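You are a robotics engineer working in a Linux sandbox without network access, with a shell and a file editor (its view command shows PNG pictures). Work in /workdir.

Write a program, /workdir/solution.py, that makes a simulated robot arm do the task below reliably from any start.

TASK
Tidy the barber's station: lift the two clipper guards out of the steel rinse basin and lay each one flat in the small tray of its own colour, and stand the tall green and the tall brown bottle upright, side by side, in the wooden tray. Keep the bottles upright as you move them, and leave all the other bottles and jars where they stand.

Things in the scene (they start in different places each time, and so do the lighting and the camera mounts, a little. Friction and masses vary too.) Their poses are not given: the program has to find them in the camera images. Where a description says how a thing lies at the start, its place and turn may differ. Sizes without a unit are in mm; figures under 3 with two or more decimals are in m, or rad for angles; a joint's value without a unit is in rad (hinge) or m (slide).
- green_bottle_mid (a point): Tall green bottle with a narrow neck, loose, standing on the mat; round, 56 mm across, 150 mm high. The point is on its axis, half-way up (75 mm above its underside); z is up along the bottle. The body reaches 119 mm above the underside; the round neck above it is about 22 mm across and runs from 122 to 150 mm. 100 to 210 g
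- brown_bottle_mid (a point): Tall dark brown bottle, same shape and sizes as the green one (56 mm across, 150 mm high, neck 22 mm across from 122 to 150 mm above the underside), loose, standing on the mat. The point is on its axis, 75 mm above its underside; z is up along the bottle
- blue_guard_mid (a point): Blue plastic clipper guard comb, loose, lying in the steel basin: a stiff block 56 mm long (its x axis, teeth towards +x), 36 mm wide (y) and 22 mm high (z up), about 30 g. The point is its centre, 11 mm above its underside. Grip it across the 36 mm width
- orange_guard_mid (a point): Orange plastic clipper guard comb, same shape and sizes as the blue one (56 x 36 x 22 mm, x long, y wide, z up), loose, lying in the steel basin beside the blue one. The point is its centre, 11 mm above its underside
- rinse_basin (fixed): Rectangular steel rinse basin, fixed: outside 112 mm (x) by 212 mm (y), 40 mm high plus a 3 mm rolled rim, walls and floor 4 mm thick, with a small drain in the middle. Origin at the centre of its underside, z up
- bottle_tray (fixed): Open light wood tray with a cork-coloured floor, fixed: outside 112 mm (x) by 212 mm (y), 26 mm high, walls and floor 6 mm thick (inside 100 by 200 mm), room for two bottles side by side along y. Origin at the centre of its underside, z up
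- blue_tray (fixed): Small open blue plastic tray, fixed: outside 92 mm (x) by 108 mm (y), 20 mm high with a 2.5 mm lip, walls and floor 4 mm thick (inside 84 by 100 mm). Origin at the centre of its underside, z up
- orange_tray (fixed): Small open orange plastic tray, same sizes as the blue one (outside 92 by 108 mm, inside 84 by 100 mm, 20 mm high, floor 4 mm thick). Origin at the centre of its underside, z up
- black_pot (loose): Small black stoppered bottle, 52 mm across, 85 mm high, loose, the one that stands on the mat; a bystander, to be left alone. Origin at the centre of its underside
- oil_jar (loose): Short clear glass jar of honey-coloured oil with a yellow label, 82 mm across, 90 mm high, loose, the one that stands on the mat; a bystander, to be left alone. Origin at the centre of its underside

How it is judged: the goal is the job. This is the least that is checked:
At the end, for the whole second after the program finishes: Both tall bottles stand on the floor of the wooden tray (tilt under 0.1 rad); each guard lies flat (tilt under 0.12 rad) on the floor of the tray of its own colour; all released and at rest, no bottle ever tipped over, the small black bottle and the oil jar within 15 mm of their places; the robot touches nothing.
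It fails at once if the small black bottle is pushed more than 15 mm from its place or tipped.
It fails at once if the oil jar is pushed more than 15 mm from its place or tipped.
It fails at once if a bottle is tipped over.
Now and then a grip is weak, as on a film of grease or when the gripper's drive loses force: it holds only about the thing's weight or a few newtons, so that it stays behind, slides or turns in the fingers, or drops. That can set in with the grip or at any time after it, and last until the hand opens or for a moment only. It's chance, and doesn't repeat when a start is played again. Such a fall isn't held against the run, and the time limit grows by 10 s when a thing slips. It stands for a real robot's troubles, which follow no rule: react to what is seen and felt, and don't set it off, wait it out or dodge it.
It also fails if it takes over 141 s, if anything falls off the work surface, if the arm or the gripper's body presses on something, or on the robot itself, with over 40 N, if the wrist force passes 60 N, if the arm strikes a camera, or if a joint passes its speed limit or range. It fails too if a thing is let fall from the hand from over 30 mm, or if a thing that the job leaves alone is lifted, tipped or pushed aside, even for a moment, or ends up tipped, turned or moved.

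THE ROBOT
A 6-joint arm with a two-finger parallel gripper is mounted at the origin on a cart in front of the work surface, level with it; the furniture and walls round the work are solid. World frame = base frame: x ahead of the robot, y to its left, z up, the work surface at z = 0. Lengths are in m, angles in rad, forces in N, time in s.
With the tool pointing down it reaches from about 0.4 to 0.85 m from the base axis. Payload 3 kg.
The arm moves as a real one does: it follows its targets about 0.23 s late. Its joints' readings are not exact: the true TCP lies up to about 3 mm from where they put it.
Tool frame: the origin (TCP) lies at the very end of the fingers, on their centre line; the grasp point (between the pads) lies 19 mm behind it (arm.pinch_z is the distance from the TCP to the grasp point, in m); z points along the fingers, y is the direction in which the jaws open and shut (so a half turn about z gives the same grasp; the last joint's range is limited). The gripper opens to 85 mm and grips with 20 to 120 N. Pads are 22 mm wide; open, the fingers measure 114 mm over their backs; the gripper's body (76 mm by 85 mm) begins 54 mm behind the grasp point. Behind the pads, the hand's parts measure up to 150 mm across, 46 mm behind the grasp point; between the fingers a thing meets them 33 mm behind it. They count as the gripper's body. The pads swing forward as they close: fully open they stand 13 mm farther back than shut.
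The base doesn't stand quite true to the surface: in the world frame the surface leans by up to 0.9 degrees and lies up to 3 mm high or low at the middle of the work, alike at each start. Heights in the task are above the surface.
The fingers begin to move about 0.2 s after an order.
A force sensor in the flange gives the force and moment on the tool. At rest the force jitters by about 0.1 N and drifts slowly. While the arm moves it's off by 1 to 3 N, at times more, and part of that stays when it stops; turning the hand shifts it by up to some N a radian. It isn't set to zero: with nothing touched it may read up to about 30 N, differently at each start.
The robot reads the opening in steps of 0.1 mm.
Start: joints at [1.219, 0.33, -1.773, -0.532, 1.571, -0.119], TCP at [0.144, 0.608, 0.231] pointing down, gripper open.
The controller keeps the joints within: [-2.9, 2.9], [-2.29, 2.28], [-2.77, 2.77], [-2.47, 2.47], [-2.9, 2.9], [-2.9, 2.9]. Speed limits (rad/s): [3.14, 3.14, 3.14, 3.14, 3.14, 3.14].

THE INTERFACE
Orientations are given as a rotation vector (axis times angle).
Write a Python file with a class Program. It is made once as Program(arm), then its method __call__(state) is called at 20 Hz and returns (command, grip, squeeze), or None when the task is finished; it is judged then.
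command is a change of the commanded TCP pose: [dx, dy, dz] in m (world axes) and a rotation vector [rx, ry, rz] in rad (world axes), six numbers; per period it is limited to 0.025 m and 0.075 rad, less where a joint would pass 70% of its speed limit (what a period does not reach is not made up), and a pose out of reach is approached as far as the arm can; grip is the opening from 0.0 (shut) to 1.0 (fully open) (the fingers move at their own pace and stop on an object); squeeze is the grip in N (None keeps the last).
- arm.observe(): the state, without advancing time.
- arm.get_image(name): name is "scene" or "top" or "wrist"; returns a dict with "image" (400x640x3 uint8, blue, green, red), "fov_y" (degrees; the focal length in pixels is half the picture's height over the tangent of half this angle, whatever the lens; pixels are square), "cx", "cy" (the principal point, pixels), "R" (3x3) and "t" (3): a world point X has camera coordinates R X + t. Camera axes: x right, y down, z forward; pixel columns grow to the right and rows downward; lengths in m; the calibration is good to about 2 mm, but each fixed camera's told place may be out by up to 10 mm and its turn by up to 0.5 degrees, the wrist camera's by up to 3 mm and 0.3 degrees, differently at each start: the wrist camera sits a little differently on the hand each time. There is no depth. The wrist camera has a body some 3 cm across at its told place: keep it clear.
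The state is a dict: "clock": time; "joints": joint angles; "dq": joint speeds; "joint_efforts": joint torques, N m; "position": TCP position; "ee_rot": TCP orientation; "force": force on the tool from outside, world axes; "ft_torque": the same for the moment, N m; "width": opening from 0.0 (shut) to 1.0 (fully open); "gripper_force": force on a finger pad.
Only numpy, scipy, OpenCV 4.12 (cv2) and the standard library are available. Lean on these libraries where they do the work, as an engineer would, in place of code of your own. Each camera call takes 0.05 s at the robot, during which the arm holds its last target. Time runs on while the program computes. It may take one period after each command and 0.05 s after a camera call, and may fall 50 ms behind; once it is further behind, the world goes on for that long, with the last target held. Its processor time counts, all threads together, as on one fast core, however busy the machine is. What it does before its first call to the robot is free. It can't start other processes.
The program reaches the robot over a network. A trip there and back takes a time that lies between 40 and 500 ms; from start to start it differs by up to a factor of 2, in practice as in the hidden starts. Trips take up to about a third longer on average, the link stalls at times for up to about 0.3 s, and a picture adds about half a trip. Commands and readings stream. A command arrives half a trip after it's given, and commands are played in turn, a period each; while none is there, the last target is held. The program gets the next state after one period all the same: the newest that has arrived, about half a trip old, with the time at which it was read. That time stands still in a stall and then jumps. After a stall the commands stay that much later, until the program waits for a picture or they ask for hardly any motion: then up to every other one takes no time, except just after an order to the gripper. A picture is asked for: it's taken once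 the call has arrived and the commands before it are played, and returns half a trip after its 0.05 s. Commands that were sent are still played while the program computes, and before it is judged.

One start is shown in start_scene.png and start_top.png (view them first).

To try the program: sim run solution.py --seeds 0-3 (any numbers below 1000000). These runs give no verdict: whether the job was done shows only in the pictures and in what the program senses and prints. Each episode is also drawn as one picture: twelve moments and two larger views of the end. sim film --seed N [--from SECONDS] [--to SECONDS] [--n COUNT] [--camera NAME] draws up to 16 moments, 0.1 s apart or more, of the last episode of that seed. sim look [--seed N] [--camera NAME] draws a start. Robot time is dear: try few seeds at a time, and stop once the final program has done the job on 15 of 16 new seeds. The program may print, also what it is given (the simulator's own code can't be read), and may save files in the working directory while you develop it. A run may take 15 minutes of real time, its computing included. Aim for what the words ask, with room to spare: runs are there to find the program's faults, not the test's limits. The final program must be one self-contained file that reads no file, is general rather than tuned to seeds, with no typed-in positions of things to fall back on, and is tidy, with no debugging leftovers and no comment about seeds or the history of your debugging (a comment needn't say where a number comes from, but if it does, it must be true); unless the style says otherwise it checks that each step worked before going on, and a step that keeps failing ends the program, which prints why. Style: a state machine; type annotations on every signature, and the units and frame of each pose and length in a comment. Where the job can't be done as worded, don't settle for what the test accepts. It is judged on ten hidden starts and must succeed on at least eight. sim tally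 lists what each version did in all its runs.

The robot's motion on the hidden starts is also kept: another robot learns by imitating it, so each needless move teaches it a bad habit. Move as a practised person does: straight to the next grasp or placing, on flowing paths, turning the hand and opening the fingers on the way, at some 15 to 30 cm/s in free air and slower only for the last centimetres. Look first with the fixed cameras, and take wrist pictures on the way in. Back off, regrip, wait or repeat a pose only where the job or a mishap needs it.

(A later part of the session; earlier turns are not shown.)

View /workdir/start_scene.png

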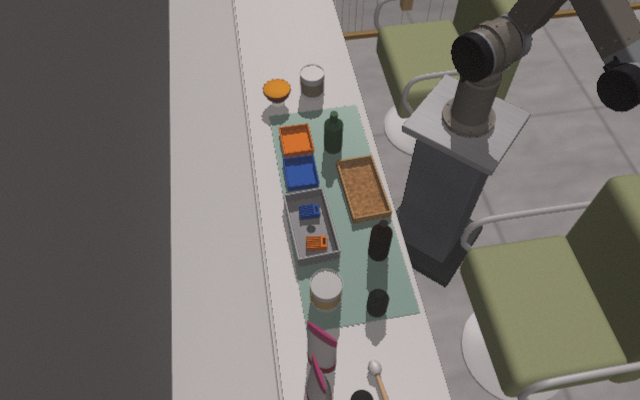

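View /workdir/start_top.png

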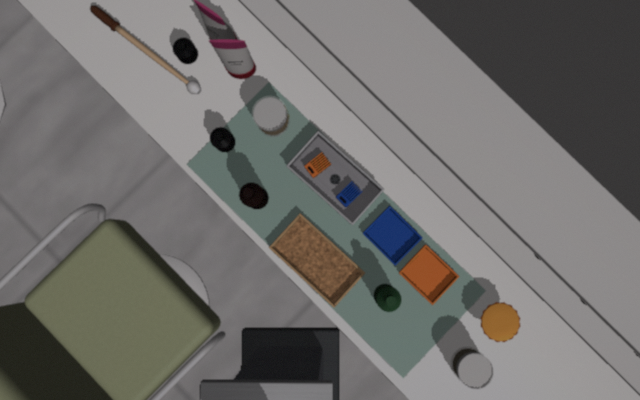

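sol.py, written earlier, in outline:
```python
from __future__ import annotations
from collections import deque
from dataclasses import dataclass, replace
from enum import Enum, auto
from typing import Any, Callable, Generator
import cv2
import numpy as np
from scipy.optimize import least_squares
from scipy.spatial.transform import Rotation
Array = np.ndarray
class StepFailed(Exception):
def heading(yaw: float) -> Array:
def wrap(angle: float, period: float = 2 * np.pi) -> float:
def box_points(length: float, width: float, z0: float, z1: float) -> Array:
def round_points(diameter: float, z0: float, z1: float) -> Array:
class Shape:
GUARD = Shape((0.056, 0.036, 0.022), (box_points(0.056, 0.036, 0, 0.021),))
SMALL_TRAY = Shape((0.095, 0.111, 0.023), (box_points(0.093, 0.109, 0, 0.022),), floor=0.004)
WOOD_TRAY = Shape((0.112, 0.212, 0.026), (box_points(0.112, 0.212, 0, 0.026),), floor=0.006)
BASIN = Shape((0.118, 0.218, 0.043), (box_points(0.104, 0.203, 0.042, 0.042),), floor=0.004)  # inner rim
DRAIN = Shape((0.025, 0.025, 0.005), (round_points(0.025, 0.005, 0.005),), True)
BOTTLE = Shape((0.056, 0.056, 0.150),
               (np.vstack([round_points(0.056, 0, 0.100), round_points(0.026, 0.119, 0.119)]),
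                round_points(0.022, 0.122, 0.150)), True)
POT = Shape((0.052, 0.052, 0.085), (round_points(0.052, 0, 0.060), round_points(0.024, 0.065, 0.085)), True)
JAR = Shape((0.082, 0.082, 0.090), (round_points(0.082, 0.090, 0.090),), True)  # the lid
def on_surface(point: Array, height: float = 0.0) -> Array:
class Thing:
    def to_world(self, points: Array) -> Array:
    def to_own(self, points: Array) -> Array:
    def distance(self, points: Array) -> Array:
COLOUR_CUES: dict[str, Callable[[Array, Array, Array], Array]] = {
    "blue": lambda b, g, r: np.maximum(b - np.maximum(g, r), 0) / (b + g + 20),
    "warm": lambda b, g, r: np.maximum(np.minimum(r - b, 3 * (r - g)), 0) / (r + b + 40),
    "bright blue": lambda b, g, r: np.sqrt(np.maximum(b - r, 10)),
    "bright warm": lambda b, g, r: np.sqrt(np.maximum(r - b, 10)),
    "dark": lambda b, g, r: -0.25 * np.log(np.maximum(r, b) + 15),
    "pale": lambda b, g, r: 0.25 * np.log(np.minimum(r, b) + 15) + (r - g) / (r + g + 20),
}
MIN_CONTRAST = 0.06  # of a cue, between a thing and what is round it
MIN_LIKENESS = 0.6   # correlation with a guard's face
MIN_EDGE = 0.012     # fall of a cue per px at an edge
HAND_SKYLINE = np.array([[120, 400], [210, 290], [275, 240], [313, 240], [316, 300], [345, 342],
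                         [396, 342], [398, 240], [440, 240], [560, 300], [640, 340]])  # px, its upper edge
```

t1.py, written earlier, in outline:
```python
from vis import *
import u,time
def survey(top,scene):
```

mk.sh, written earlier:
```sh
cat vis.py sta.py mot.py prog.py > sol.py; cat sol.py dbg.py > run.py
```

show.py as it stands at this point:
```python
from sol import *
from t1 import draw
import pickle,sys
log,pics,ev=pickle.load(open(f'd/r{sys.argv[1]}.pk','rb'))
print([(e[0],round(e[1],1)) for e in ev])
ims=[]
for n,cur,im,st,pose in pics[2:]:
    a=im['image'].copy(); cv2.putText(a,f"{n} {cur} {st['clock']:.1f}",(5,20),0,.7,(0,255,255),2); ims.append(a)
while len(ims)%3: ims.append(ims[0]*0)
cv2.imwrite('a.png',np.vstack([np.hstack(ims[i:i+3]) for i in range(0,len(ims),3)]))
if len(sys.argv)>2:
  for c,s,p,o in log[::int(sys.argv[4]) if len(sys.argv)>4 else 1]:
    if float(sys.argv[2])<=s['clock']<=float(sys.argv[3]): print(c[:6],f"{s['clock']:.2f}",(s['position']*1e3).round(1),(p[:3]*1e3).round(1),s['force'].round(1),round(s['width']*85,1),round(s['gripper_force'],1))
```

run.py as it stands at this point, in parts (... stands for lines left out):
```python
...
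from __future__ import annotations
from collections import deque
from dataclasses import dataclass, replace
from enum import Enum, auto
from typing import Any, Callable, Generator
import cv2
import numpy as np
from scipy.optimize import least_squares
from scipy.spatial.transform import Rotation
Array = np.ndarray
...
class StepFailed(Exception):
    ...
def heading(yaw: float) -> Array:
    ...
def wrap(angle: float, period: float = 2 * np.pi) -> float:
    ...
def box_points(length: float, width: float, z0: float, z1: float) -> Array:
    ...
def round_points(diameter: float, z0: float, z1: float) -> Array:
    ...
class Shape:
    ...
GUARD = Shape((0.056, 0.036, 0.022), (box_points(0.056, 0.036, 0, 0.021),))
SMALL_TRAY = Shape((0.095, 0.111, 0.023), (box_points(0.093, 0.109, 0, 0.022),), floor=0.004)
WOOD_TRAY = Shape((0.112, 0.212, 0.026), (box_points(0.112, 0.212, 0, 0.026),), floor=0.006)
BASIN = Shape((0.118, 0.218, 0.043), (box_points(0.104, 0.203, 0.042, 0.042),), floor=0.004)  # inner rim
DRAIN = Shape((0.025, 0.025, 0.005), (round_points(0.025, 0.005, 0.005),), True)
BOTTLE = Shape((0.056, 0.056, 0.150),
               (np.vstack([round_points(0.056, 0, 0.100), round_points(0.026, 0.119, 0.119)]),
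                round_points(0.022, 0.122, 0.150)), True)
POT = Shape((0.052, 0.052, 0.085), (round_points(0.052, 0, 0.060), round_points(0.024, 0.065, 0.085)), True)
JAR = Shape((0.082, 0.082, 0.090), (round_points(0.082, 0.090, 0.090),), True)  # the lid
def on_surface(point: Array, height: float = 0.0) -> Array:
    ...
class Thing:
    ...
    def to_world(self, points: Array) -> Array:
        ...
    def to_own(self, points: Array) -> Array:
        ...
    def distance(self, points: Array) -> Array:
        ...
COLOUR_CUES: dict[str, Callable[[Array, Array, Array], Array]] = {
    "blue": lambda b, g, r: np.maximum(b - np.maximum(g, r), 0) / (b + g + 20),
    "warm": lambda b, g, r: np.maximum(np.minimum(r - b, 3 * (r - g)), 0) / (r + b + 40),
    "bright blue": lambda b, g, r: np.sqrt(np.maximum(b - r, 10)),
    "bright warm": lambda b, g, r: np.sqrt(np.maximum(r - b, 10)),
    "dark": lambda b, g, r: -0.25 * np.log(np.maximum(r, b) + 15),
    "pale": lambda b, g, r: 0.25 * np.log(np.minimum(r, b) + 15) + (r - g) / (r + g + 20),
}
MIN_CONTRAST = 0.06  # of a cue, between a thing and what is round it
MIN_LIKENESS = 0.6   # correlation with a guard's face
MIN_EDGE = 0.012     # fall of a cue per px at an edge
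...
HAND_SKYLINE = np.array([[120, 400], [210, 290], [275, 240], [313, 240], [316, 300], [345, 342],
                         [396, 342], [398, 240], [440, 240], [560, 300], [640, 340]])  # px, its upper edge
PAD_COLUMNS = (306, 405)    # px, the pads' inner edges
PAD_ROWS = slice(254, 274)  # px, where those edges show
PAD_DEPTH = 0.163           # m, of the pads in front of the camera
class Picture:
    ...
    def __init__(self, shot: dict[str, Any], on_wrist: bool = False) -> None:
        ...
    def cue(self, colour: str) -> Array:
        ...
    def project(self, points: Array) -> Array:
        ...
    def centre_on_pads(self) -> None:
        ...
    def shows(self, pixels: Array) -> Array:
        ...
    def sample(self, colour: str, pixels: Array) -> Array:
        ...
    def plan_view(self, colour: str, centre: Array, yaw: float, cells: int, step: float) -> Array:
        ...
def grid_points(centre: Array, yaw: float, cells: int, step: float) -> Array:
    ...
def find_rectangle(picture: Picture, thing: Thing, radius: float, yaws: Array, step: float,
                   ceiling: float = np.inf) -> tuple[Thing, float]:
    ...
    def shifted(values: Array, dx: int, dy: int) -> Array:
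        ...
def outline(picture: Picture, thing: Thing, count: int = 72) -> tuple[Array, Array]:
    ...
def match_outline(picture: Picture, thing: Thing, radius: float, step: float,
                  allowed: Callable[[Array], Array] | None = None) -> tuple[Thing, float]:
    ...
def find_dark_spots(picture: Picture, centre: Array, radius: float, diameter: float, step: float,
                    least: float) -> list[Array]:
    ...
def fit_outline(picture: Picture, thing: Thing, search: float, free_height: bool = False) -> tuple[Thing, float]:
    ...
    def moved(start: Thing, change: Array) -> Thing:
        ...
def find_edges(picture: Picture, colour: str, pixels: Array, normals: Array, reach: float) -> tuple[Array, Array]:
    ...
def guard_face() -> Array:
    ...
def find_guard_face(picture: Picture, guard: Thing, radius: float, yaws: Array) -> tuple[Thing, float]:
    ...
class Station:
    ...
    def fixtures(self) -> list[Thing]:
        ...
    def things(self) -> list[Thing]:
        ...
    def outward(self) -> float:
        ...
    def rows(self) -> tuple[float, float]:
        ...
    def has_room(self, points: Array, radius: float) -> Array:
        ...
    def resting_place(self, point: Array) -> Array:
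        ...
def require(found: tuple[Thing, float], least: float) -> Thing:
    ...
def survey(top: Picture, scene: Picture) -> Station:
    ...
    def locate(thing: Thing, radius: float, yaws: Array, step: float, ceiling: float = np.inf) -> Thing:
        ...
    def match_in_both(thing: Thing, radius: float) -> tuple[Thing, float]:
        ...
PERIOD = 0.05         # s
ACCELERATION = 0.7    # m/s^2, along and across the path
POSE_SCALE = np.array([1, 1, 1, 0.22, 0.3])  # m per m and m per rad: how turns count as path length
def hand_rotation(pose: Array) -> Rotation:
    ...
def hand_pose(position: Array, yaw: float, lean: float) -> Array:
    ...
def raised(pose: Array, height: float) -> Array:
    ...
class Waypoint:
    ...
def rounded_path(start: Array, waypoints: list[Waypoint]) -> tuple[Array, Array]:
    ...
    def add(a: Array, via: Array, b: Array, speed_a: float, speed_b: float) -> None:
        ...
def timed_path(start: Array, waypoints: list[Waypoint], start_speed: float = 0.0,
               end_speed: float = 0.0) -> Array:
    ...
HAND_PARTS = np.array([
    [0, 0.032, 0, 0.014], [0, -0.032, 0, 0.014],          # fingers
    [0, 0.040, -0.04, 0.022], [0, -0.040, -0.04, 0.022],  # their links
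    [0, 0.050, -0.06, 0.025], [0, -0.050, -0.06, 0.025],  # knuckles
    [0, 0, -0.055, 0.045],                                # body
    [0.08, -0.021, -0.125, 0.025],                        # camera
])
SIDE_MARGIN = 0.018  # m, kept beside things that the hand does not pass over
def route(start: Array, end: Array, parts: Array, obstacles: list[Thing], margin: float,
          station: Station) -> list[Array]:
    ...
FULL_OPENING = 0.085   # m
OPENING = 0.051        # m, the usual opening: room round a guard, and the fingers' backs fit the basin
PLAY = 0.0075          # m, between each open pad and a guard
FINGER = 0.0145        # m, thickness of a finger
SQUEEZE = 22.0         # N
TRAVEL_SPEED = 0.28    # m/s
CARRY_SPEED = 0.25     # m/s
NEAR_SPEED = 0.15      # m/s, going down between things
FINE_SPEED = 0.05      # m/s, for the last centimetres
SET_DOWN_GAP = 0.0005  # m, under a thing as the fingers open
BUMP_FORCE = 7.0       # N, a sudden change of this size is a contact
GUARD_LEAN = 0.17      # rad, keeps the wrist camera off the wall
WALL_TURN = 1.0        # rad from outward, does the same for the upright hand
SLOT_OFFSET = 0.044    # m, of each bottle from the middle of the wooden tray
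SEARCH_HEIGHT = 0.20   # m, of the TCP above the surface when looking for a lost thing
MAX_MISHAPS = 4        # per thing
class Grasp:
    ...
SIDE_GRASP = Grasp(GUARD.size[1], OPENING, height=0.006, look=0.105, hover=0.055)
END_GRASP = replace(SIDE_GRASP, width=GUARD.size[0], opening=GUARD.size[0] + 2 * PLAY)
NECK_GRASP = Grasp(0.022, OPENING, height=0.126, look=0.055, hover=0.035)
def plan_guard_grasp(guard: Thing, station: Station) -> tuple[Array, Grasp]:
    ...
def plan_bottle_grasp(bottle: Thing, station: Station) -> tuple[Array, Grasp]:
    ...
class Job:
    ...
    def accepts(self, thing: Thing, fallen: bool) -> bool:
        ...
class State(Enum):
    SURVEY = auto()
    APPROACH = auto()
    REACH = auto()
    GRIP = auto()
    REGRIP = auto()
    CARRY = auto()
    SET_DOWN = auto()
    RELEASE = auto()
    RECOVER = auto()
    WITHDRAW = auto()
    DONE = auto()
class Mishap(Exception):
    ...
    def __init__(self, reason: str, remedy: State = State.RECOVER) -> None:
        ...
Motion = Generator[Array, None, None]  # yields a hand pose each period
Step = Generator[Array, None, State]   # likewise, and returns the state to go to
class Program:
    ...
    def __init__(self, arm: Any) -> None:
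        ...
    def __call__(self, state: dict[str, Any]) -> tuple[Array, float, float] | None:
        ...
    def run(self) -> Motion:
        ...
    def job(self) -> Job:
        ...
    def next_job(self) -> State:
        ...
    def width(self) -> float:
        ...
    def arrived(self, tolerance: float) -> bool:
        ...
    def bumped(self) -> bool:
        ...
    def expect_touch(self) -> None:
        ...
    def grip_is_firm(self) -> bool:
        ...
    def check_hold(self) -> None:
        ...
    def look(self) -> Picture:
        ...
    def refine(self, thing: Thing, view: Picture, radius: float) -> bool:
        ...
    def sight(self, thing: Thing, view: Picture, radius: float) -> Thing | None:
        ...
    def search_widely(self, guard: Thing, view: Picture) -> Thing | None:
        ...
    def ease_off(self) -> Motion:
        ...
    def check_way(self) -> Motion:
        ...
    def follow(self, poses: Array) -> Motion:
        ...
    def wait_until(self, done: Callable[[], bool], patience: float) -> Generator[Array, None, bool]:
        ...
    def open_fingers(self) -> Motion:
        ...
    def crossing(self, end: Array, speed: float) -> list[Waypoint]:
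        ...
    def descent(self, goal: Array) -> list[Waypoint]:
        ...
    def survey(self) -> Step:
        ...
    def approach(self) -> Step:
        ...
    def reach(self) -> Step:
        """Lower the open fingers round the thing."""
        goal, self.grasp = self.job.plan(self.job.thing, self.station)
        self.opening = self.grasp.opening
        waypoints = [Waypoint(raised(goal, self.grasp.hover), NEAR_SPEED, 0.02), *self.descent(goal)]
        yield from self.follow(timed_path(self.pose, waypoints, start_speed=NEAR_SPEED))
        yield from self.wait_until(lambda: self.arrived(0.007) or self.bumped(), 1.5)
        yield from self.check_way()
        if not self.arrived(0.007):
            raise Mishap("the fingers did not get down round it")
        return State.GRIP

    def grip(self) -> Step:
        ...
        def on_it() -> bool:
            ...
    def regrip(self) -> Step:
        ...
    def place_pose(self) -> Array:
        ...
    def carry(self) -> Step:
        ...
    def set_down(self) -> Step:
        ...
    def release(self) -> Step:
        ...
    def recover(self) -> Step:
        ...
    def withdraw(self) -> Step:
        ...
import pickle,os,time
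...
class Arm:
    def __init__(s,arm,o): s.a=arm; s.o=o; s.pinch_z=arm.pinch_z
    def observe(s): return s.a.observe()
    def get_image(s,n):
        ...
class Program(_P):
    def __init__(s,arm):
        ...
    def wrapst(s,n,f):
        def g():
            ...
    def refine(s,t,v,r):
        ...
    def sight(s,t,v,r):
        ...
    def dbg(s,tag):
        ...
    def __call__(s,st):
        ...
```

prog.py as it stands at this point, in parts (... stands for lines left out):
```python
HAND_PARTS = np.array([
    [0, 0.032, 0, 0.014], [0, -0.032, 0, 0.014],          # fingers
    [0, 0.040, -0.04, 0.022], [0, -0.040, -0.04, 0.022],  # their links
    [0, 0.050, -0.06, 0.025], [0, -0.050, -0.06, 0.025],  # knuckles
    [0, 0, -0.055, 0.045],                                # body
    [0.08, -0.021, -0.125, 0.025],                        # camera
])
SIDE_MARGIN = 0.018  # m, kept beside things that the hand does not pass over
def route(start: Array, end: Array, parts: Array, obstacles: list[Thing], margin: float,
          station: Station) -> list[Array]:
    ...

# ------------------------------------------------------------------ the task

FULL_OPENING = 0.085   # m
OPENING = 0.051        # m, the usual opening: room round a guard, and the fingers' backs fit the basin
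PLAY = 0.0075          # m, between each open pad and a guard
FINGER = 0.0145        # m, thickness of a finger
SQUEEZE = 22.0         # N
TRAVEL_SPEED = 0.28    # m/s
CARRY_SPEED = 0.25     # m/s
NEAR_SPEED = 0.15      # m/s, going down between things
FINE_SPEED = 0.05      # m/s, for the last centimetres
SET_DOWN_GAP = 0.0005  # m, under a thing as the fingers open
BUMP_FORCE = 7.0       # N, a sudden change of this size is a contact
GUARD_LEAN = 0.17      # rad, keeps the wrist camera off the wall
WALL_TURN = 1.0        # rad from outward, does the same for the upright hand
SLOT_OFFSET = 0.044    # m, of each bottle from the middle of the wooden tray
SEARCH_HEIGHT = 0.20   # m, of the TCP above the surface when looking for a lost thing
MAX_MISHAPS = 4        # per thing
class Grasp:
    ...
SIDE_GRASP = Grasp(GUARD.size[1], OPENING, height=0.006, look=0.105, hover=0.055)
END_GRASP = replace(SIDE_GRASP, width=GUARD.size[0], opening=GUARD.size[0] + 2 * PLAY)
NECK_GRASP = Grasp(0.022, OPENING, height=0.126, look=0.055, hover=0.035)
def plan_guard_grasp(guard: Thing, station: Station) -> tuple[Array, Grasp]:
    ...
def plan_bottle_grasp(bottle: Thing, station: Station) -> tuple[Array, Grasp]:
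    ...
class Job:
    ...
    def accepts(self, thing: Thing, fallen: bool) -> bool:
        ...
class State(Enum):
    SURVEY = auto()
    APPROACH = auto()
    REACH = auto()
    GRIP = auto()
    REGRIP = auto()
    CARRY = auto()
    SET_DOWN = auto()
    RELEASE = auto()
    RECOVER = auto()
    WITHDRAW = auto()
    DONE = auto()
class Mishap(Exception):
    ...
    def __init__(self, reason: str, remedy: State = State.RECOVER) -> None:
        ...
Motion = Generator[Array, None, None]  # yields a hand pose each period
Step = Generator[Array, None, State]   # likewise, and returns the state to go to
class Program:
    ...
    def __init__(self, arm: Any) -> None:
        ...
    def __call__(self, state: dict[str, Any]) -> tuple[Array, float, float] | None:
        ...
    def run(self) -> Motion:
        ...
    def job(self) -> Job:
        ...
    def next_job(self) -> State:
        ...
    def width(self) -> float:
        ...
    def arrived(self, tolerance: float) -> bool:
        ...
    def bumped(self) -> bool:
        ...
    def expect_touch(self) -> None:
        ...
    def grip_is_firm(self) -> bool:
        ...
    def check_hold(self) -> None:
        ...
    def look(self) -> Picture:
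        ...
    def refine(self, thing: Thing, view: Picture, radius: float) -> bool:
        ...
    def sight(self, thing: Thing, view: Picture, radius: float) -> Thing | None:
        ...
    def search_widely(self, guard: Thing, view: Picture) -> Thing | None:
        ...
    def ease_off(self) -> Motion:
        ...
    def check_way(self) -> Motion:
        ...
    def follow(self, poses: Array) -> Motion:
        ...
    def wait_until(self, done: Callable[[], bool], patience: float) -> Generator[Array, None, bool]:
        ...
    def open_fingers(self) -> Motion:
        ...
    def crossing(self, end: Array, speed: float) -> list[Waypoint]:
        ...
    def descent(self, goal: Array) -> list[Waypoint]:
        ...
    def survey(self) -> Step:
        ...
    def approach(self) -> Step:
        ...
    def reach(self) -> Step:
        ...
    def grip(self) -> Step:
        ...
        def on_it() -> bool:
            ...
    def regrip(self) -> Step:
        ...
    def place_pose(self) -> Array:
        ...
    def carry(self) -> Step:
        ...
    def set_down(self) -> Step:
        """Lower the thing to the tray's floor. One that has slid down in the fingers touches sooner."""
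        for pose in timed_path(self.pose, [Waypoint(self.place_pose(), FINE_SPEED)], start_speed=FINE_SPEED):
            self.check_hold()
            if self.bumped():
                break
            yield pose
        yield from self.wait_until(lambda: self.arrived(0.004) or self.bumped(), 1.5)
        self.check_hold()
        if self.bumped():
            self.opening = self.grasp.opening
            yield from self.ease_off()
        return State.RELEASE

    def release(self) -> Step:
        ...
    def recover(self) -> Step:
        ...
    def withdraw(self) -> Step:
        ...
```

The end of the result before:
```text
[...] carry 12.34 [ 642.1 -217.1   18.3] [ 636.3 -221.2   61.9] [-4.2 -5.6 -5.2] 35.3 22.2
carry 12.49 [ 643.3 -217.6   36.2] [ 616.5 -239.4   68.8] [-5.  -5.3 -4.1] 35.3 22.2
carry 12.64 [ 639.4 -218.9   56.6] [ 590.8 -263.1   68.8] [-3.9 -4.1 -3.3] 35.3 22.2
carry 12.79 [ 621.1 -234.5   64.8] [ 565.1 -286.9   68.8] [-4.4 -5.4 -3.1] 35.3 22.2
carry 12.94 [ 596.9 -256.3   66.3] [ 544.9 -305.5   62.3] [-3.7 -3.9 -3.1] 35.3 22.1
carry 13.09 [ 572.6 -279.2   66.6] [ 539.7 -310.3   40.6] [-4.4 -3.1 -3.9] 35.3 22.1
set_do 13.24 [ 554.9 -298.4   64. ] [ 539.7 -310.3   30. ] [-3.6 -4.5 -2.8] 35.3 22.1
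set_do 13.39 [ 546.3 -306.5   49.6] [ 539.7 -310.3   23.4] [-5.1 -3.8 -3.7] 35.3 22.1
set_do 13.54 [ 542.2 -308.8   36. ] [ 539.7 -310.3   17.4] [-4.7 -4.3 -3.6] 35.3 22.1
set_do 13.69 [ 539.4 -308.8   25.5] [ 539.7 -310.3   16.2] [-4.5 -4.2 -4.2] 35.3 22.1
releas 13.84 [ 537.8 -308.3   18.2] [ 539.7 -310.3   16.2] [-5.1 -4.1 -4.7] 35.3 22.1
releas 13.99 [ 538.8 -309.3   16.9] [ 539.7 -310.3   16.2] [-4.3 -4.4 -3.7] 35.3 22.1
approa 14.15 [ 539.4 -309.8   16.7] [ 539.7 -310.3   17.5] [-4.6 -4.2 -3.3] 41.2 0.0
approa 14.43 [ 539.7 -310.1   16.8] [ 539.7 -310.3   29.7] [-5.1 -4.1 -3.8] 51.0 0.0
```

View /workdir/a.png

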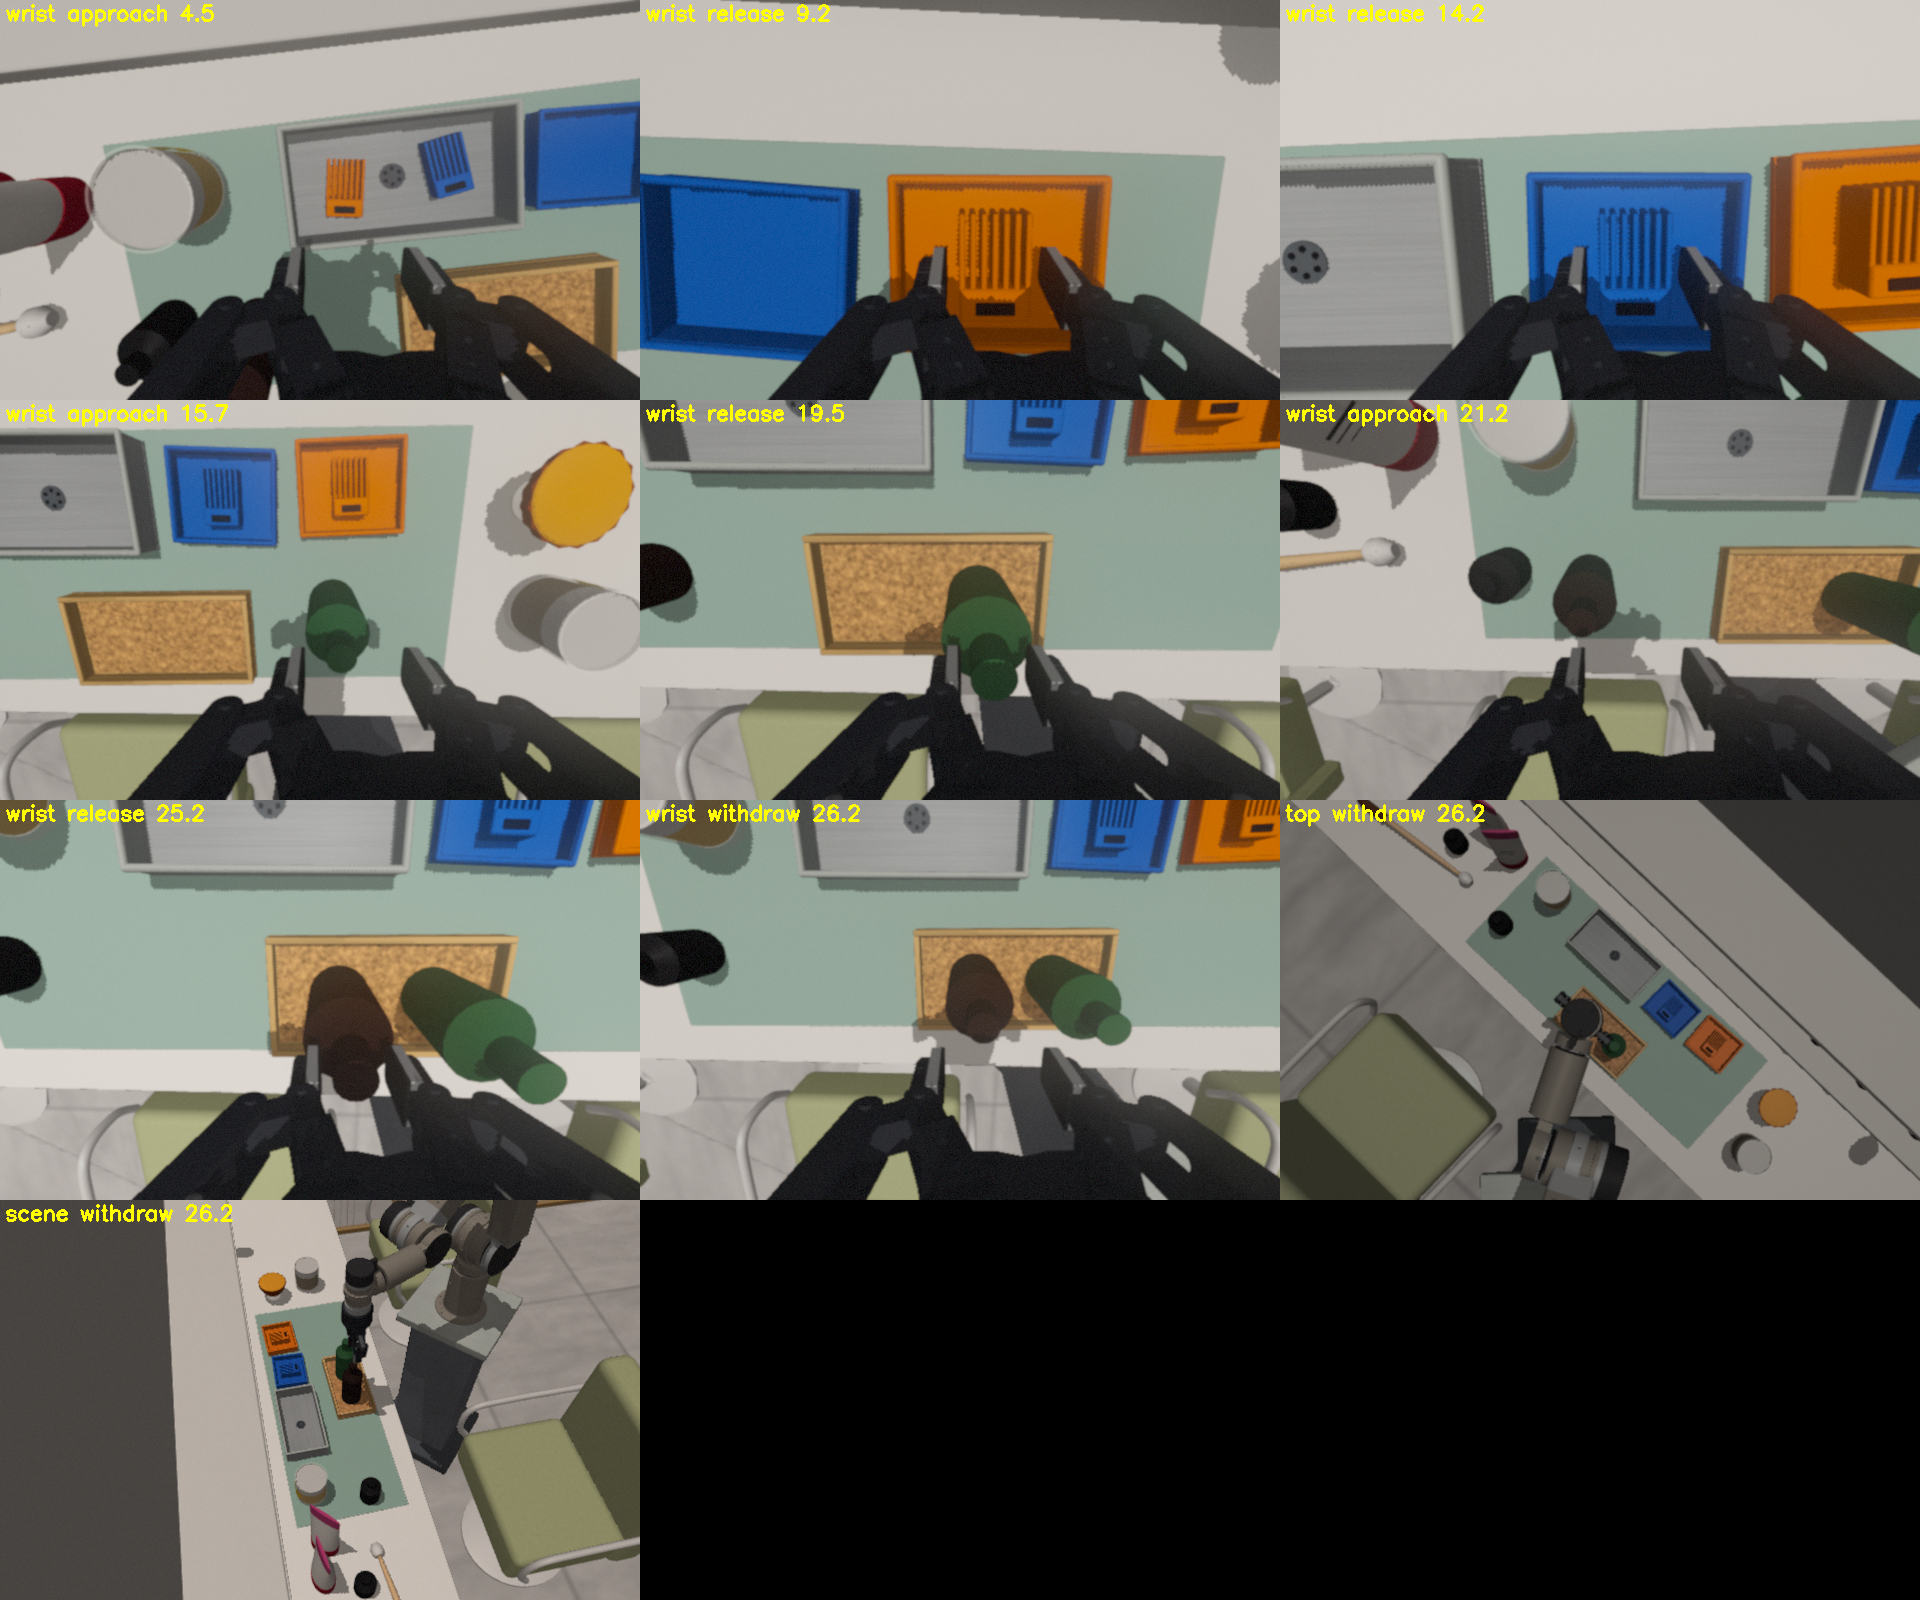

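```bash
cd /workdir; sed 's/^        self.opening = self.grasp.opening\n        waypoints//; s/        goal, self.grasp = self.job.plan(self.job.thing, self.station)/&; goal = raised(goal, 0.008 if self.job.thing.shape is GUARD else 0.014)/' run.py > slid.py; diff run.py slid.py; sim run slid.py --seeds 3; python3 - <<'E'
import pickle,numpy as np
log,pics,ev=pickle.load(open('/workdir/d/r5.pk','rb'))
for i,(c,s,p,o) in enumerate(log):
    if c in('set_down','release') and i%2==0: print(c[:6],f"{s['clock']:.2f}",(s['position']*1e3).round(1),(p[2]*1e3).round(1),s['force'].round(1),round(s['width']*85,1),round(s['gripper_force'],1))
E
```

```text
905c905
<         goal, self.grasp = self.job.plan(self.job.thing, self.station)
---
>         goal, self.grasp = self.job.plan(self.job.thing, self.station); goal = raised(goal, 0.008 if self.job.thing.shape is GUARD else 0.014)
seed 3: ran (26.34 s, 0.07 s of it while the program computed)
  peaks (forces smoothed over 0.04 s; joint_speed as a share of its limit): {'wrist_N': 57.4, 'joint_speed': 0.29}
  printed:
    d/r5.pk
      4.5 refine blue guard True [0.2 4.8 0. ]
      5.8 refine blue tray True [-8. -7.  0.]
      5.8 refine orange guard True [-1.4  0.4  0. ]
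      8.7 sight blue guard (array([ 2. , -2.2,  0. ]), np.float64(0.0))
      13.7 sight orange guard (array([ 1.3, -2.9,  0. ]), np.float64(0.0))
      15.2 refine bottle True [-2.9  4.5  0. ]
      16.3 refine wooden tray True [-1.3  0.9  0. ]
      18.7 sight bottle (array([-0.3, -1.5,  0. ]), np.float64(0.0))
      20.3 refine bottle True [-1.4  0.8  0. ]
      21.2 refine wooden tray True [-1.3 -2.6  0. ]
      23.8 sight bottle (array([-1.2, -0.6,  0. ]), np.float64(0.0))
    Both guards and both bottles are in their trays.
seed 3 drawn, picture: /workdir/pics/film_25_3.png
1 run
set_do 7.81 [ 534.1 -311.4   66.4] 28.0 [ 2.8 -3.4  1.3] 35.0 22.9
set_do 7.90 [ 527.6 -317.6   58.1] 23.5 [ 2.4 -2.6  1.1] 35.0 22.9
set_do 8.01 [ 523.6 -320.9   47.2] 19.1 [ 3.4 -2.2  0.7] 35.0 22.9
set_do 8.10 [ 521.3 -321.3   38.5] 16.4 [ 3.4 -2.  -0.1] 35.0 22.9
set_do 8.20 [ 519.4 -320.8   30.5] 16.4 [ 2.7 -2.3 -0.1] 35.0 22.9
set_do 8.30 [ 518.4 -320.5   24.7] 24.7 [-5.1  5.  35.8] 35.0 26.3
releas 8.41 [ 520.6 -322.2   24.6] 24.7 [-9.4  8.  58.5] 35.0 28.8
releas 8.51 [ 521.1 -322.5   24.1] 24.7 [ 1.2 -0.6 44.8] 35.0 28.2
releas 8.60 [ 520.9 -322.4   24. ] 24.7 [ 3.5 -2.   0.7] 36.3 0.0
set_do 12.86 [ 447.4 -399.    64.1] 29.1 [ 2.4 -1.9  0.2] 35.0 22.8
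set_do 12.96 [ 440.4 -405.    53.5] 24.7 [ 3.6 -2.1  0.2] 35.0 22.8
set_do 13.05 [ 436.6 -406.9   44. ] 20.2 [ 3.1 -1.5 -0.1] 35.0 22.8
set_do 13.15 [ 433.7 -407.4   35.3] 17.6 [ 3.9 -2.  -0.4] 35.0 22.8
set_do 13.26 [ 432.  -407.7   28.1] 17.6 [ 2.1 -2.5 -0.6] 35.0 22.8
set_do 13.35 [ 432.9 -409.6   25.9] 25.9 [-1.8  5.1 30.9] 35.0 25.9
releas 13.45 [ 434.3 -411.5   25.7] 25.9 [-4.1  5.1 45.2] 35.0 26.7
releas 13.56 [ 434.6 -411.7   25.5] 25.9 [-5.9  9.9 51.2] 35.0 28.5
set_do 18.02 [ 425.  -185.2  174.9] 149.2 [ 3.3 -2.3 -0.4] 20.9 22.2
set_do 18.11 [ 429.3 -178.1  167.5] 144.8 [ 3.4 -3.2 -1.9] 20.9 22.2
set_do 18.21 [ 431.3 -174.2  160.2] 140.4 [ 3.6 -1.9 -1.1] 20.9 22.2
set_do 18.31 [ 432.3 -172.2  154. ] 137.7 [ 3.9 -1.7 -1.3] 20.9 22.2
releas 18.42 [ 435.4 -172.5  151.5] 151.8 [-2.4  2.1 47. ] 20.9 27.0
releas 18.51 [ 437.2 -173.3  150.5] 151.8 [-2.5  1.9 58.7] 20.9 29.6
releas 18.61 [ 436.7 -172.9  150.5] 151.8 [-1.9  2.8 56.1] 20.9 29.3
set_do 23.07 [510.8 -92.3 178.7] 150.7 [ 2.9 -1.4 -0.7] 20.9 22.7
set_do 23.18 [ 502.4 -100.4  171.7] 146.2 [ 3.4 -1.6  1. ] 20.9 22.7
set_do 23.27 [ 498.9 -103.7  164.7] 141.8 [ 3.9 -1.9 -1.1] 20.9 22.7
set_do 23.38 [ 496.9 -105.6  157.7] 138.0 [ 4.  -2.4 -0.8] 20.9 22.7
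set_do 23.48 [ 495.8 -107.4  151.1] 151.1 [ 5.8  2.  27.5] 20.9 25.4
releas 23.57 [ 498.8 -109.1  150.7] 151.1 [-1.3  3.3 55.2] 20.9 28.3
releas 23.68 [ 499.7 -109.5  150.5] 151.1 [-1.6  3.5 55.8] 20.9 29.1
```

```bash
cd /workdir; python3 - <<'E'
def rep(s,a,b,n=1):
    assert s.count(a)>=1,a
    return s.replace(a,b)
s=open('prog.py').read()
s=rep(s,"SQUEEZE = 22.0 ","SQUEEZE = 20.0 ")
open('prog.py','w').write(s)
E
sh mk.sh; sed 's/        goal, self.grasp = self.job.plan(self.job.thing, self.station)/&; goal = raised(goal, 0.008 if self.job.thing.shape is GUARD else 0.014)/; s/One that has slid down in the fingers touches sooner."""/&\n        self.opening = [0, self.width-0.001, 0, self.width-0.0005, self.width][len(self.jobs)]/' run.py > slid.py;  sim run slid.py --seeds 4; cat > sd.py <<'E'
import pickle,numpy as np,sys
log,pics,ev=pickle.load(open(f'/workdir/d/r{sys.argv[1]}.pk','rb'))
for i,(c,s,p,o) in enumerate(log):
    if c in('set_down','release'): print(c[:6],f"{s['clock']:.2f}",(s['position'][2]*1e3).round(1),(p[2]*1e3).round(1),s['force'].round(1),round(s['width']*85,1),round(o*1e3,1),round(s['gripper_force'],1))
E
python3 sd.py 6
```

```text
seed 4: ran (27.11 s, 0.05 s of it while the program computed)
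  peaks (forces smoothed over 0.04 s; joint_speed as a share of its limit): {'wrist_N': 53.2, 'joint_speed': 0.31}
  printed:
    d/r6.pk
      4.5 refine blue guard True [13.9  0.2  0. ]
      5.9 refine blue tray False [0. 0. 0.]
      6.0 refine orange guard True [ 0.4 -0.8  0. ]
      9.3 sight blue guard (array([ 0.8, -2.1,  0. ]), np.float64(0.0))
      14.3 sight orange guard (array([ 1.4, -1.4,  0. ]), np.float64(0.0))
      15.8 refine bottle True [-2.9 -0.9  0. ]
      16.8 refine wooden tray True [-8.6 -2.4  0. ]
      19.1 sight bottle (array([-1.2, -0.8,  0. ]), np.float64(0.0))
      20.9 refine bottle True [-3.7  0.2  0. ]
      21.8 refine wooden tray True [3.6 0.8 0. ]
      24.5 sight bottle (array([-1.5, -0.3,  0. ]), np.float64(0.0))
    Both guards and both bottles are in their trays.
seed 4 drawn, picture: /workdir/pics/film_26_4.png
1 run
set_do 8.43 65.7 31.2 [-7.8  3.6 -2.4] 35.1 35.1 20.8
set_do 8.48 61.3 29.0 [-8.   3.7 -2.5] 35.1 35.1 20.8
set_do 8.53 56.2 26.8 [-8.2  2.7 -3.6] 35.1 35.1 20.8
set_do 8.58 51.0 24.5 [-7.9  2.1 -3.6] 35.1 35.1 20.8
set_do 8.62 46.9 22.3 [-7.5  2.7 -3.3] 35.1 35.1 20.8
set_do 8.68 42.4 20.1 [-6.8  3.4 -3.3] 35.1 35.1 20.8
set_do 8.73 37.5 18.5 [-7.2  3.2 -3.7] 35.1 35.1 20.8
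set_do 8.78 33.7 17.4 [-7.2  3.7 -2.3] 35.1 35.1 20.8
set_do 8.83 30.1 17.4 [-7.4  2.9 -3.4] 35.1 35.1 20.8
set_do 8.88 26.9 17.4 [-6.6  3.9 -2.4] 35.1 35.1 20.8
set_do 8.93 25.8 25.8 [-12.3  10.   25.2] 35.1 51.0 23.6
releas 8.97 25.6 25.8 [-14.1  13.2  38.7] 35.2 51.0 21.6
releas 9.03 24.6 25.8 [-11.4  11.9  37.4] 35.2 51.0 22.7
releas 9.08 24.1 25.8 [-17.9  17.1  50.2] 35.2 51.0 24.8
releas 9.13 24.1 25.8 [-15.2  14.5  42.2] 35.2 51.0 24.0
releas 9.18 24.1 25.8 [-15.   14.2  37.9] 35.2 51.0 23.6
releas 9.23 23.7 25.8 [-6.5  2.9 -2.1] 38.7 51.0 0.0
set_do 13.43 65.0 30.1 [-6.8  4.3 -2.6] 35.1 34.6 20.5
set_do 13.47 60.7 27.9 [-7.   3.3 -2.4] 35.1 34.6 20.5
set_do 13.53 55.6 25.7 [-7.9  3.2 -2.7] 35.1 34.6 20.5
set_do 13.57 50.5 23.4 [-7.2  4.1 -3.3] 35.1 34.6 20.5
set_do 13.62 46.6 21.2 [-7.9  3.9 -3.3] 35.1 34.6 20.5
set_do 13.68 41.4 19.0 [-7.9  4.2 -2.9] 35.1 34.6 20.5
set_do 13.72 37.3 17.4 [-6.7  3.3 -2.7] 35.1 34.6 20.5
set_do 13.78 33.5 16.4 [-7.7  3.3 -3.4] 35.1 34.6 20.5
set_do 13.82 30.0 16.4 [-6.7  3.1 -3.1] 35.1 34.6 20.5
set_do 13.88 26.8 16.4 [-7.8  3.7 -3.4] 35.1 34.6 20.5
set_do 13.93 24.6 24.6 [-14.4  11.4  36.9] 35.1 51.0 24.4
releas 13.97 24.4 24.6 [-20.9  14.8  53.9] 35.1 51.0 26.3
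releas 14.03 23.7 24.6 [-13.4   9.5  51.5] 35.1 51.0 27.2
releas 14.07 23.2 24.6 [-11.8   9.2  49.9] 35.1 51.0 28.0
releas 14.12 23.2 24.6 [-14.9  10.5  48.7] 35.1 51.0 27.8
releas 14.18 23.2 24.6 [-14.4  10.5  48.6] 35.1 51.0 27.8
releas 14.22 22.5 24.6 [-7.1  4.  -3.8] 38.6 51.0 0.0
set_do 18.35 175.4 151.4 [-7.6  2.7 -5.1] 21.0 0.0 20.6
set_do 18.40 173.6 149.2 [-8.4  3.9 -3.3] 21.0 0.0 20.6
set_do 18.45 171.4 147.0 [-7.4  3.7 -2.6] 21.0 0.0 20.6
set_do 18.50 167.8 144.8 [-7.1  2.8 -3.9] 21.0 0.0 20.6
set_do 18.55 163.8 142.5 [-8.1  2.8 -3.6] 21.0 0.0 20.6
set_do 18.60 160.2 140.3 [-7.5  3.3 -4. ] 21.0 0.0 20.6
set_do 18.65 157.1 138.7 [-7.7  3.1 -3.5] 21.0 0.0 20.6
set_do 18.70 154.1 137.7 [-7.7  3.4 -3.7] 21.0 0.0 20.6
set_do 18.75 151.7 151.7 [-9.2  8.1 28.6] 21.0 51.0 23.4
releas 18.80 151.7 151.7 [-11.8   7.7  42.3] 21.0 51.0 24.9
releas 18.85 151.1 151.7 [-11.9   7.2  49.2] 21.0 51.0 26.2
releas 18.90 150.3 151.7 [-11.8   6.3  51.1] 21.0 51.0 27.6
releas 18.95 150.2 151.7 [-12.3   6.2  49.4] 21.0 51.0 27.8
releas 19.00 150.2 151.7 [-12.    6.5  47.6] 21.0 51.0 27.6
releas 19.04 149.0 151.7 [-9.7  4.2 -4.6] 23.4 51.0 0.0
set_do 23.67 178.5 150.6 [-8.6  2.3 -4.2] 20.9 19.9 20.6
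set_do 23.73 174.4 148.4 [-6.9  2.6 -4. ] 20.9 19.9 20.6
set_do 23.77 171.3 146.1 [-7.2  2.5 -5.8] 20.9 19.9 20.5
set_do 23.82 169.0 143.9 [-6.7  3.3 -3.3] 20.9 19.9 20.6
set_do 23.88 165.8 141.7 [-7.1  3.5 -3.5] 20.9 19.9 20.5
set_do 23.93 162.5 139.5 [-7.5  2.8 -5. ] 20.9 19.9 20.6
set_do 23.97 159.6 137.9 [-7.4  3.4 -4.8] 20.9 19.9 20.5
set_do 24.02 156.0 136.8 [-6.8  3.5 -4.2] 20.9 19.9 20.6
set_do 24.07 152.0 136.8 [-7.2  3.4 -4.2] 20.9 19.9 20.5
set_do 24.12 151.0 151.0 [-5.6  6.6 26.4] 20.9 51.0 23.3
releas 24.17 150.0 151.0 [-6.5  4.3  0.8] 20.9 51.0 22.7
releas 24.23 146.2 151.0 [-4.5  6.3 26.6] 20.9 51.0 30.0
releas 24.27 146.2 151.0 [-5.9  6.9 25.8] 20.9 51.0 30.0
releas 24.32 146.2 151.0 [-6.7  7.3 24.6] 20.9 51.0 30.0
releas 24.38 146.1 151.0 [-5.3  7.2 26.9] 20.9 51.0 30.1
releas 24.43 145.3 151.0 [-6.6  2.8 -2.6] 24.4 51.0 0.0
```

```bash
cd /workdir; cat > t9.py <<'E'
from sol import *
from t1 import draw
import pickle,sys
S={'wooden tray':(WOOD_TRAY,'warm'),'blue tray':(SMALL_TRAY,'blue'),'orange tray':(SMALL_TRAY,'warm')}
ims=[]
for k in sys.argv[1:]:
  log,pics,ev=pickle.load(open(f'd/r{k}.pk','rb'))
  first=[e for e in ev if e[0]=='reach'][0][2]
  for n,cur,im,st,pose in pics[2:]:
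    th=[e for e in ev if e[1]<=st['clock']+.01][-1][2]
    v=Picture(im,True)
    if cur=='release':
        i=min((0,2,3),key=lambda i:np.linalg.norm((th[i][1]-pose[:3])[:2])); nm,p,y=th[i]
        T=Thing(nm,*S[nm],p,y); f,q=fit_outline(v,T,.012)
        print(k,nm,'used err',(f.to_own(p)[:2]*1e3).round(1),'survey err',(f.to_own(first[i][1])[:2]*1e3).round(1),round(q,2))
    if cur=='approach' and k in sys.argv[-2:]:
        a=im['image'].copy(); th=[e for e in ev if e[1]>st['clock'] and e[0]=='carry'][0][2]
        for i in (0,2,3): draw(a,v,Thing('',*S[th[i][0]],*th[i][1:]))
        ims.append(a)
cv2.imwrite('a.png',np.vstack([np.hstack(ims[:3]),np.hstack(ims[3:6])]))
E
python3 t9.py 2 3 4 5 6
```

View /workdir/a.png

```text
2 orange tray used err [-0.7  0.5] survey err [-0.7  0.5] 0.39
2 blue tray used err [0.5 0.9] survey err [0.5 0.9] 0.39
2 wooden tray used err [1.3 0.9] survey err [ 1.5 -0.1] 0.76
2 wooden tray used err [-0.3  2. ] survey err [ 1.7 -0.1] 0.6
3 orange tray used err [-0.2  1.3] survey err [ 0.7 -0.8] 0.39
3 blue tray used err [ 1.2 -0.2] survey err [ 1.2 -0.2] 0.39
3 wooden tray used err [-0. -2.] survey err [-3.2 -1. ] 0.83
3 wooden tray used err [-0.3 -0.7] survey err [-2.6 -1.1] 0.62
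4 blue tray used err [-1.8  4. ] survey err [-1.8  4. ] 0.47
4 orange tray used err [-1.5  2.8] survey err [-1.5  2.8] 0.47
4 wooden tray used err [-0.5 -0.1] survey err [-1.9  0.9] 0.72
4 wooden tray used err [-0.1 -0.4] survey err [-1.4  1.2] 0.64
5 blue tray used err [ 0.3 10.8] survey err [-0.1  0.1] 0.42
5 orange tray used err [-2.2  0.6] survey err [-2.2  0.6] 0.38
5 wooden tray used err [ 0.7 -2.1] survey err [-0.9 -2.4] 0.79
5 wooden tray used err [-0.1  0.6] survey err [-0.8 -2.4] 0.58
6 blue tray used err [ 1.7 -2.9] survey err [ 1.7 -2.9] 0.5
6 orange tray used err [ 1.3 -3. ] survey err [ 1.3 -3. ] 0.53
6 wooden tray used err [0.2 0.9] survey err [-4. -7.] 0.58
6 wooden tray used err [-1.3 -1. ] survey err [-3.6 -5.7] 0.61
```

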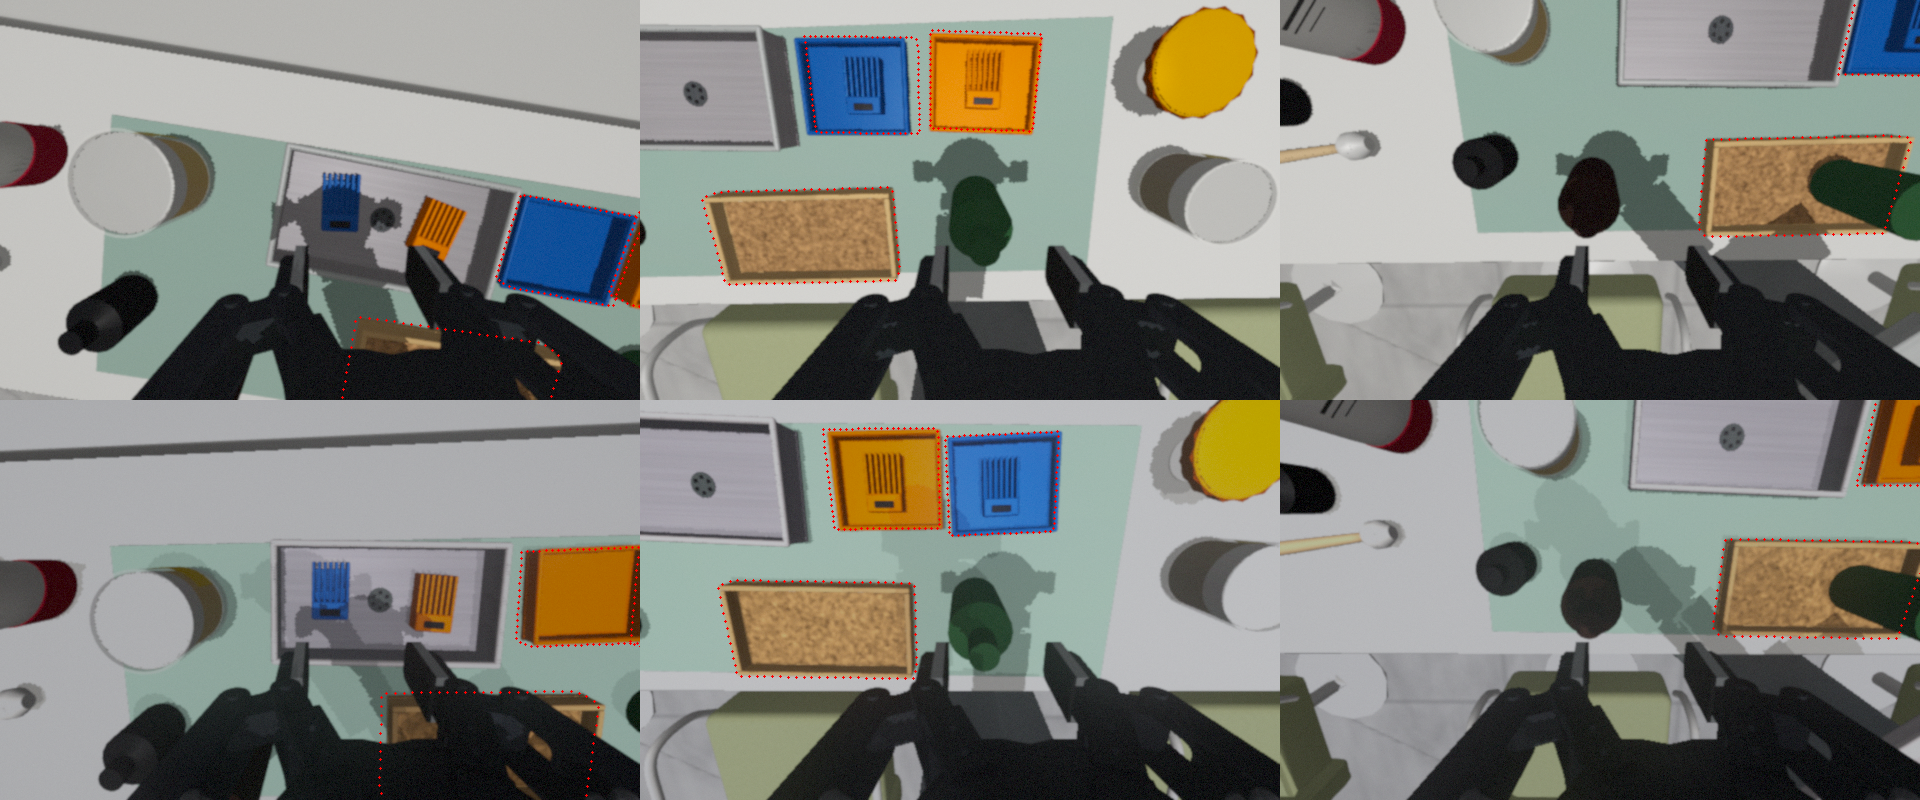

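```bash
cd /workdir; cat > t10.py <<'E'
from sol import *
from t1 import draw
import pickle,sys
ims=[]
for k in sys.argv[1:]:
  log,pics,ev=pickle.load(open(f'd/r{k}.pk','rb'))
  first=[e for e in ev if e[0]=='reach'][0][2]
  pads=[]
  for n,cur,im,st,pose in pics[2:]:
    if n=='wrist' and cur in('approach','recover','withdraw'):
        v=Picture(im,True);o=v.origin.copy();v.centre_on_pads();pads.append(round(float((v.origin-o)@v.rotation[0]*1e3),1))
  v=Picture(pics[2][2],True); v.centre_on_pads()
  B=Thing('',BASIN,'dark',*first[1][1:]); f,q=fit_outline(v,B,.012); d,qd=fit_outline(v,Thing('',DRAIN,'dark',B.position),.005)
  print(k,pads,(B.to_own(f.position)*1e3).round(1),round(np.degrees(f.yaw-B.yaw),1),round(q,2),'drain',(B.to_own(d.position)*1e3).round(1),round(qd,2))
  a=v.image.copy(); draw(a,v,f); ims.append(a[60:310,200:600])
while len(ims)%4: ims.append(ims[0]*0)
cv2.imwrite('a.png',np.vstack([np.hstack(ims[i:i+4]) for i in range(0,len(ims),4)]))
E
python3 t10.py 1 2 3 4 5 6
```

View /workdir/a.png

```text
1 [-1.7, -1.7, -1.7, -1.7, -1.7, -1.7, -2.2, -2.2, -2.2, -1.7] [1. 1. 0.] -3.1 0.69 drain [1.8 2.2 0. ] 1.0
2 [1.1, 1.1, 1.1, 1.1] [ 0.4 -0.7  0. ] -0.6 0.96 drain [ 1.1 -0.7  0. ] 1.0
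3 [-1.7, -1.7, -1.7, -1.7] [-0.6  0.9  0. ] 4.5 0.85 drain [-0.4  1.2  0. ] 1.0
4 [-1.1, -1.1, -1.1, -1.1] [-1.7 -0.5  0. ] -0.6 0.88 drain [-1.3 -0.2  0. ] 1.0
5 [-1.1, -1.1, -0.6, -1.1] [-1.5 -0.2  0. ] -2.5 0.68 drain [0.1 0.3 0. ] 1.0
6 [-1.1, -0.6, -1.1, -1.1] [-1.1  0.9  0. ] -1.3 0.79 drain [-0.7  1.2  0. ] 1.0
```

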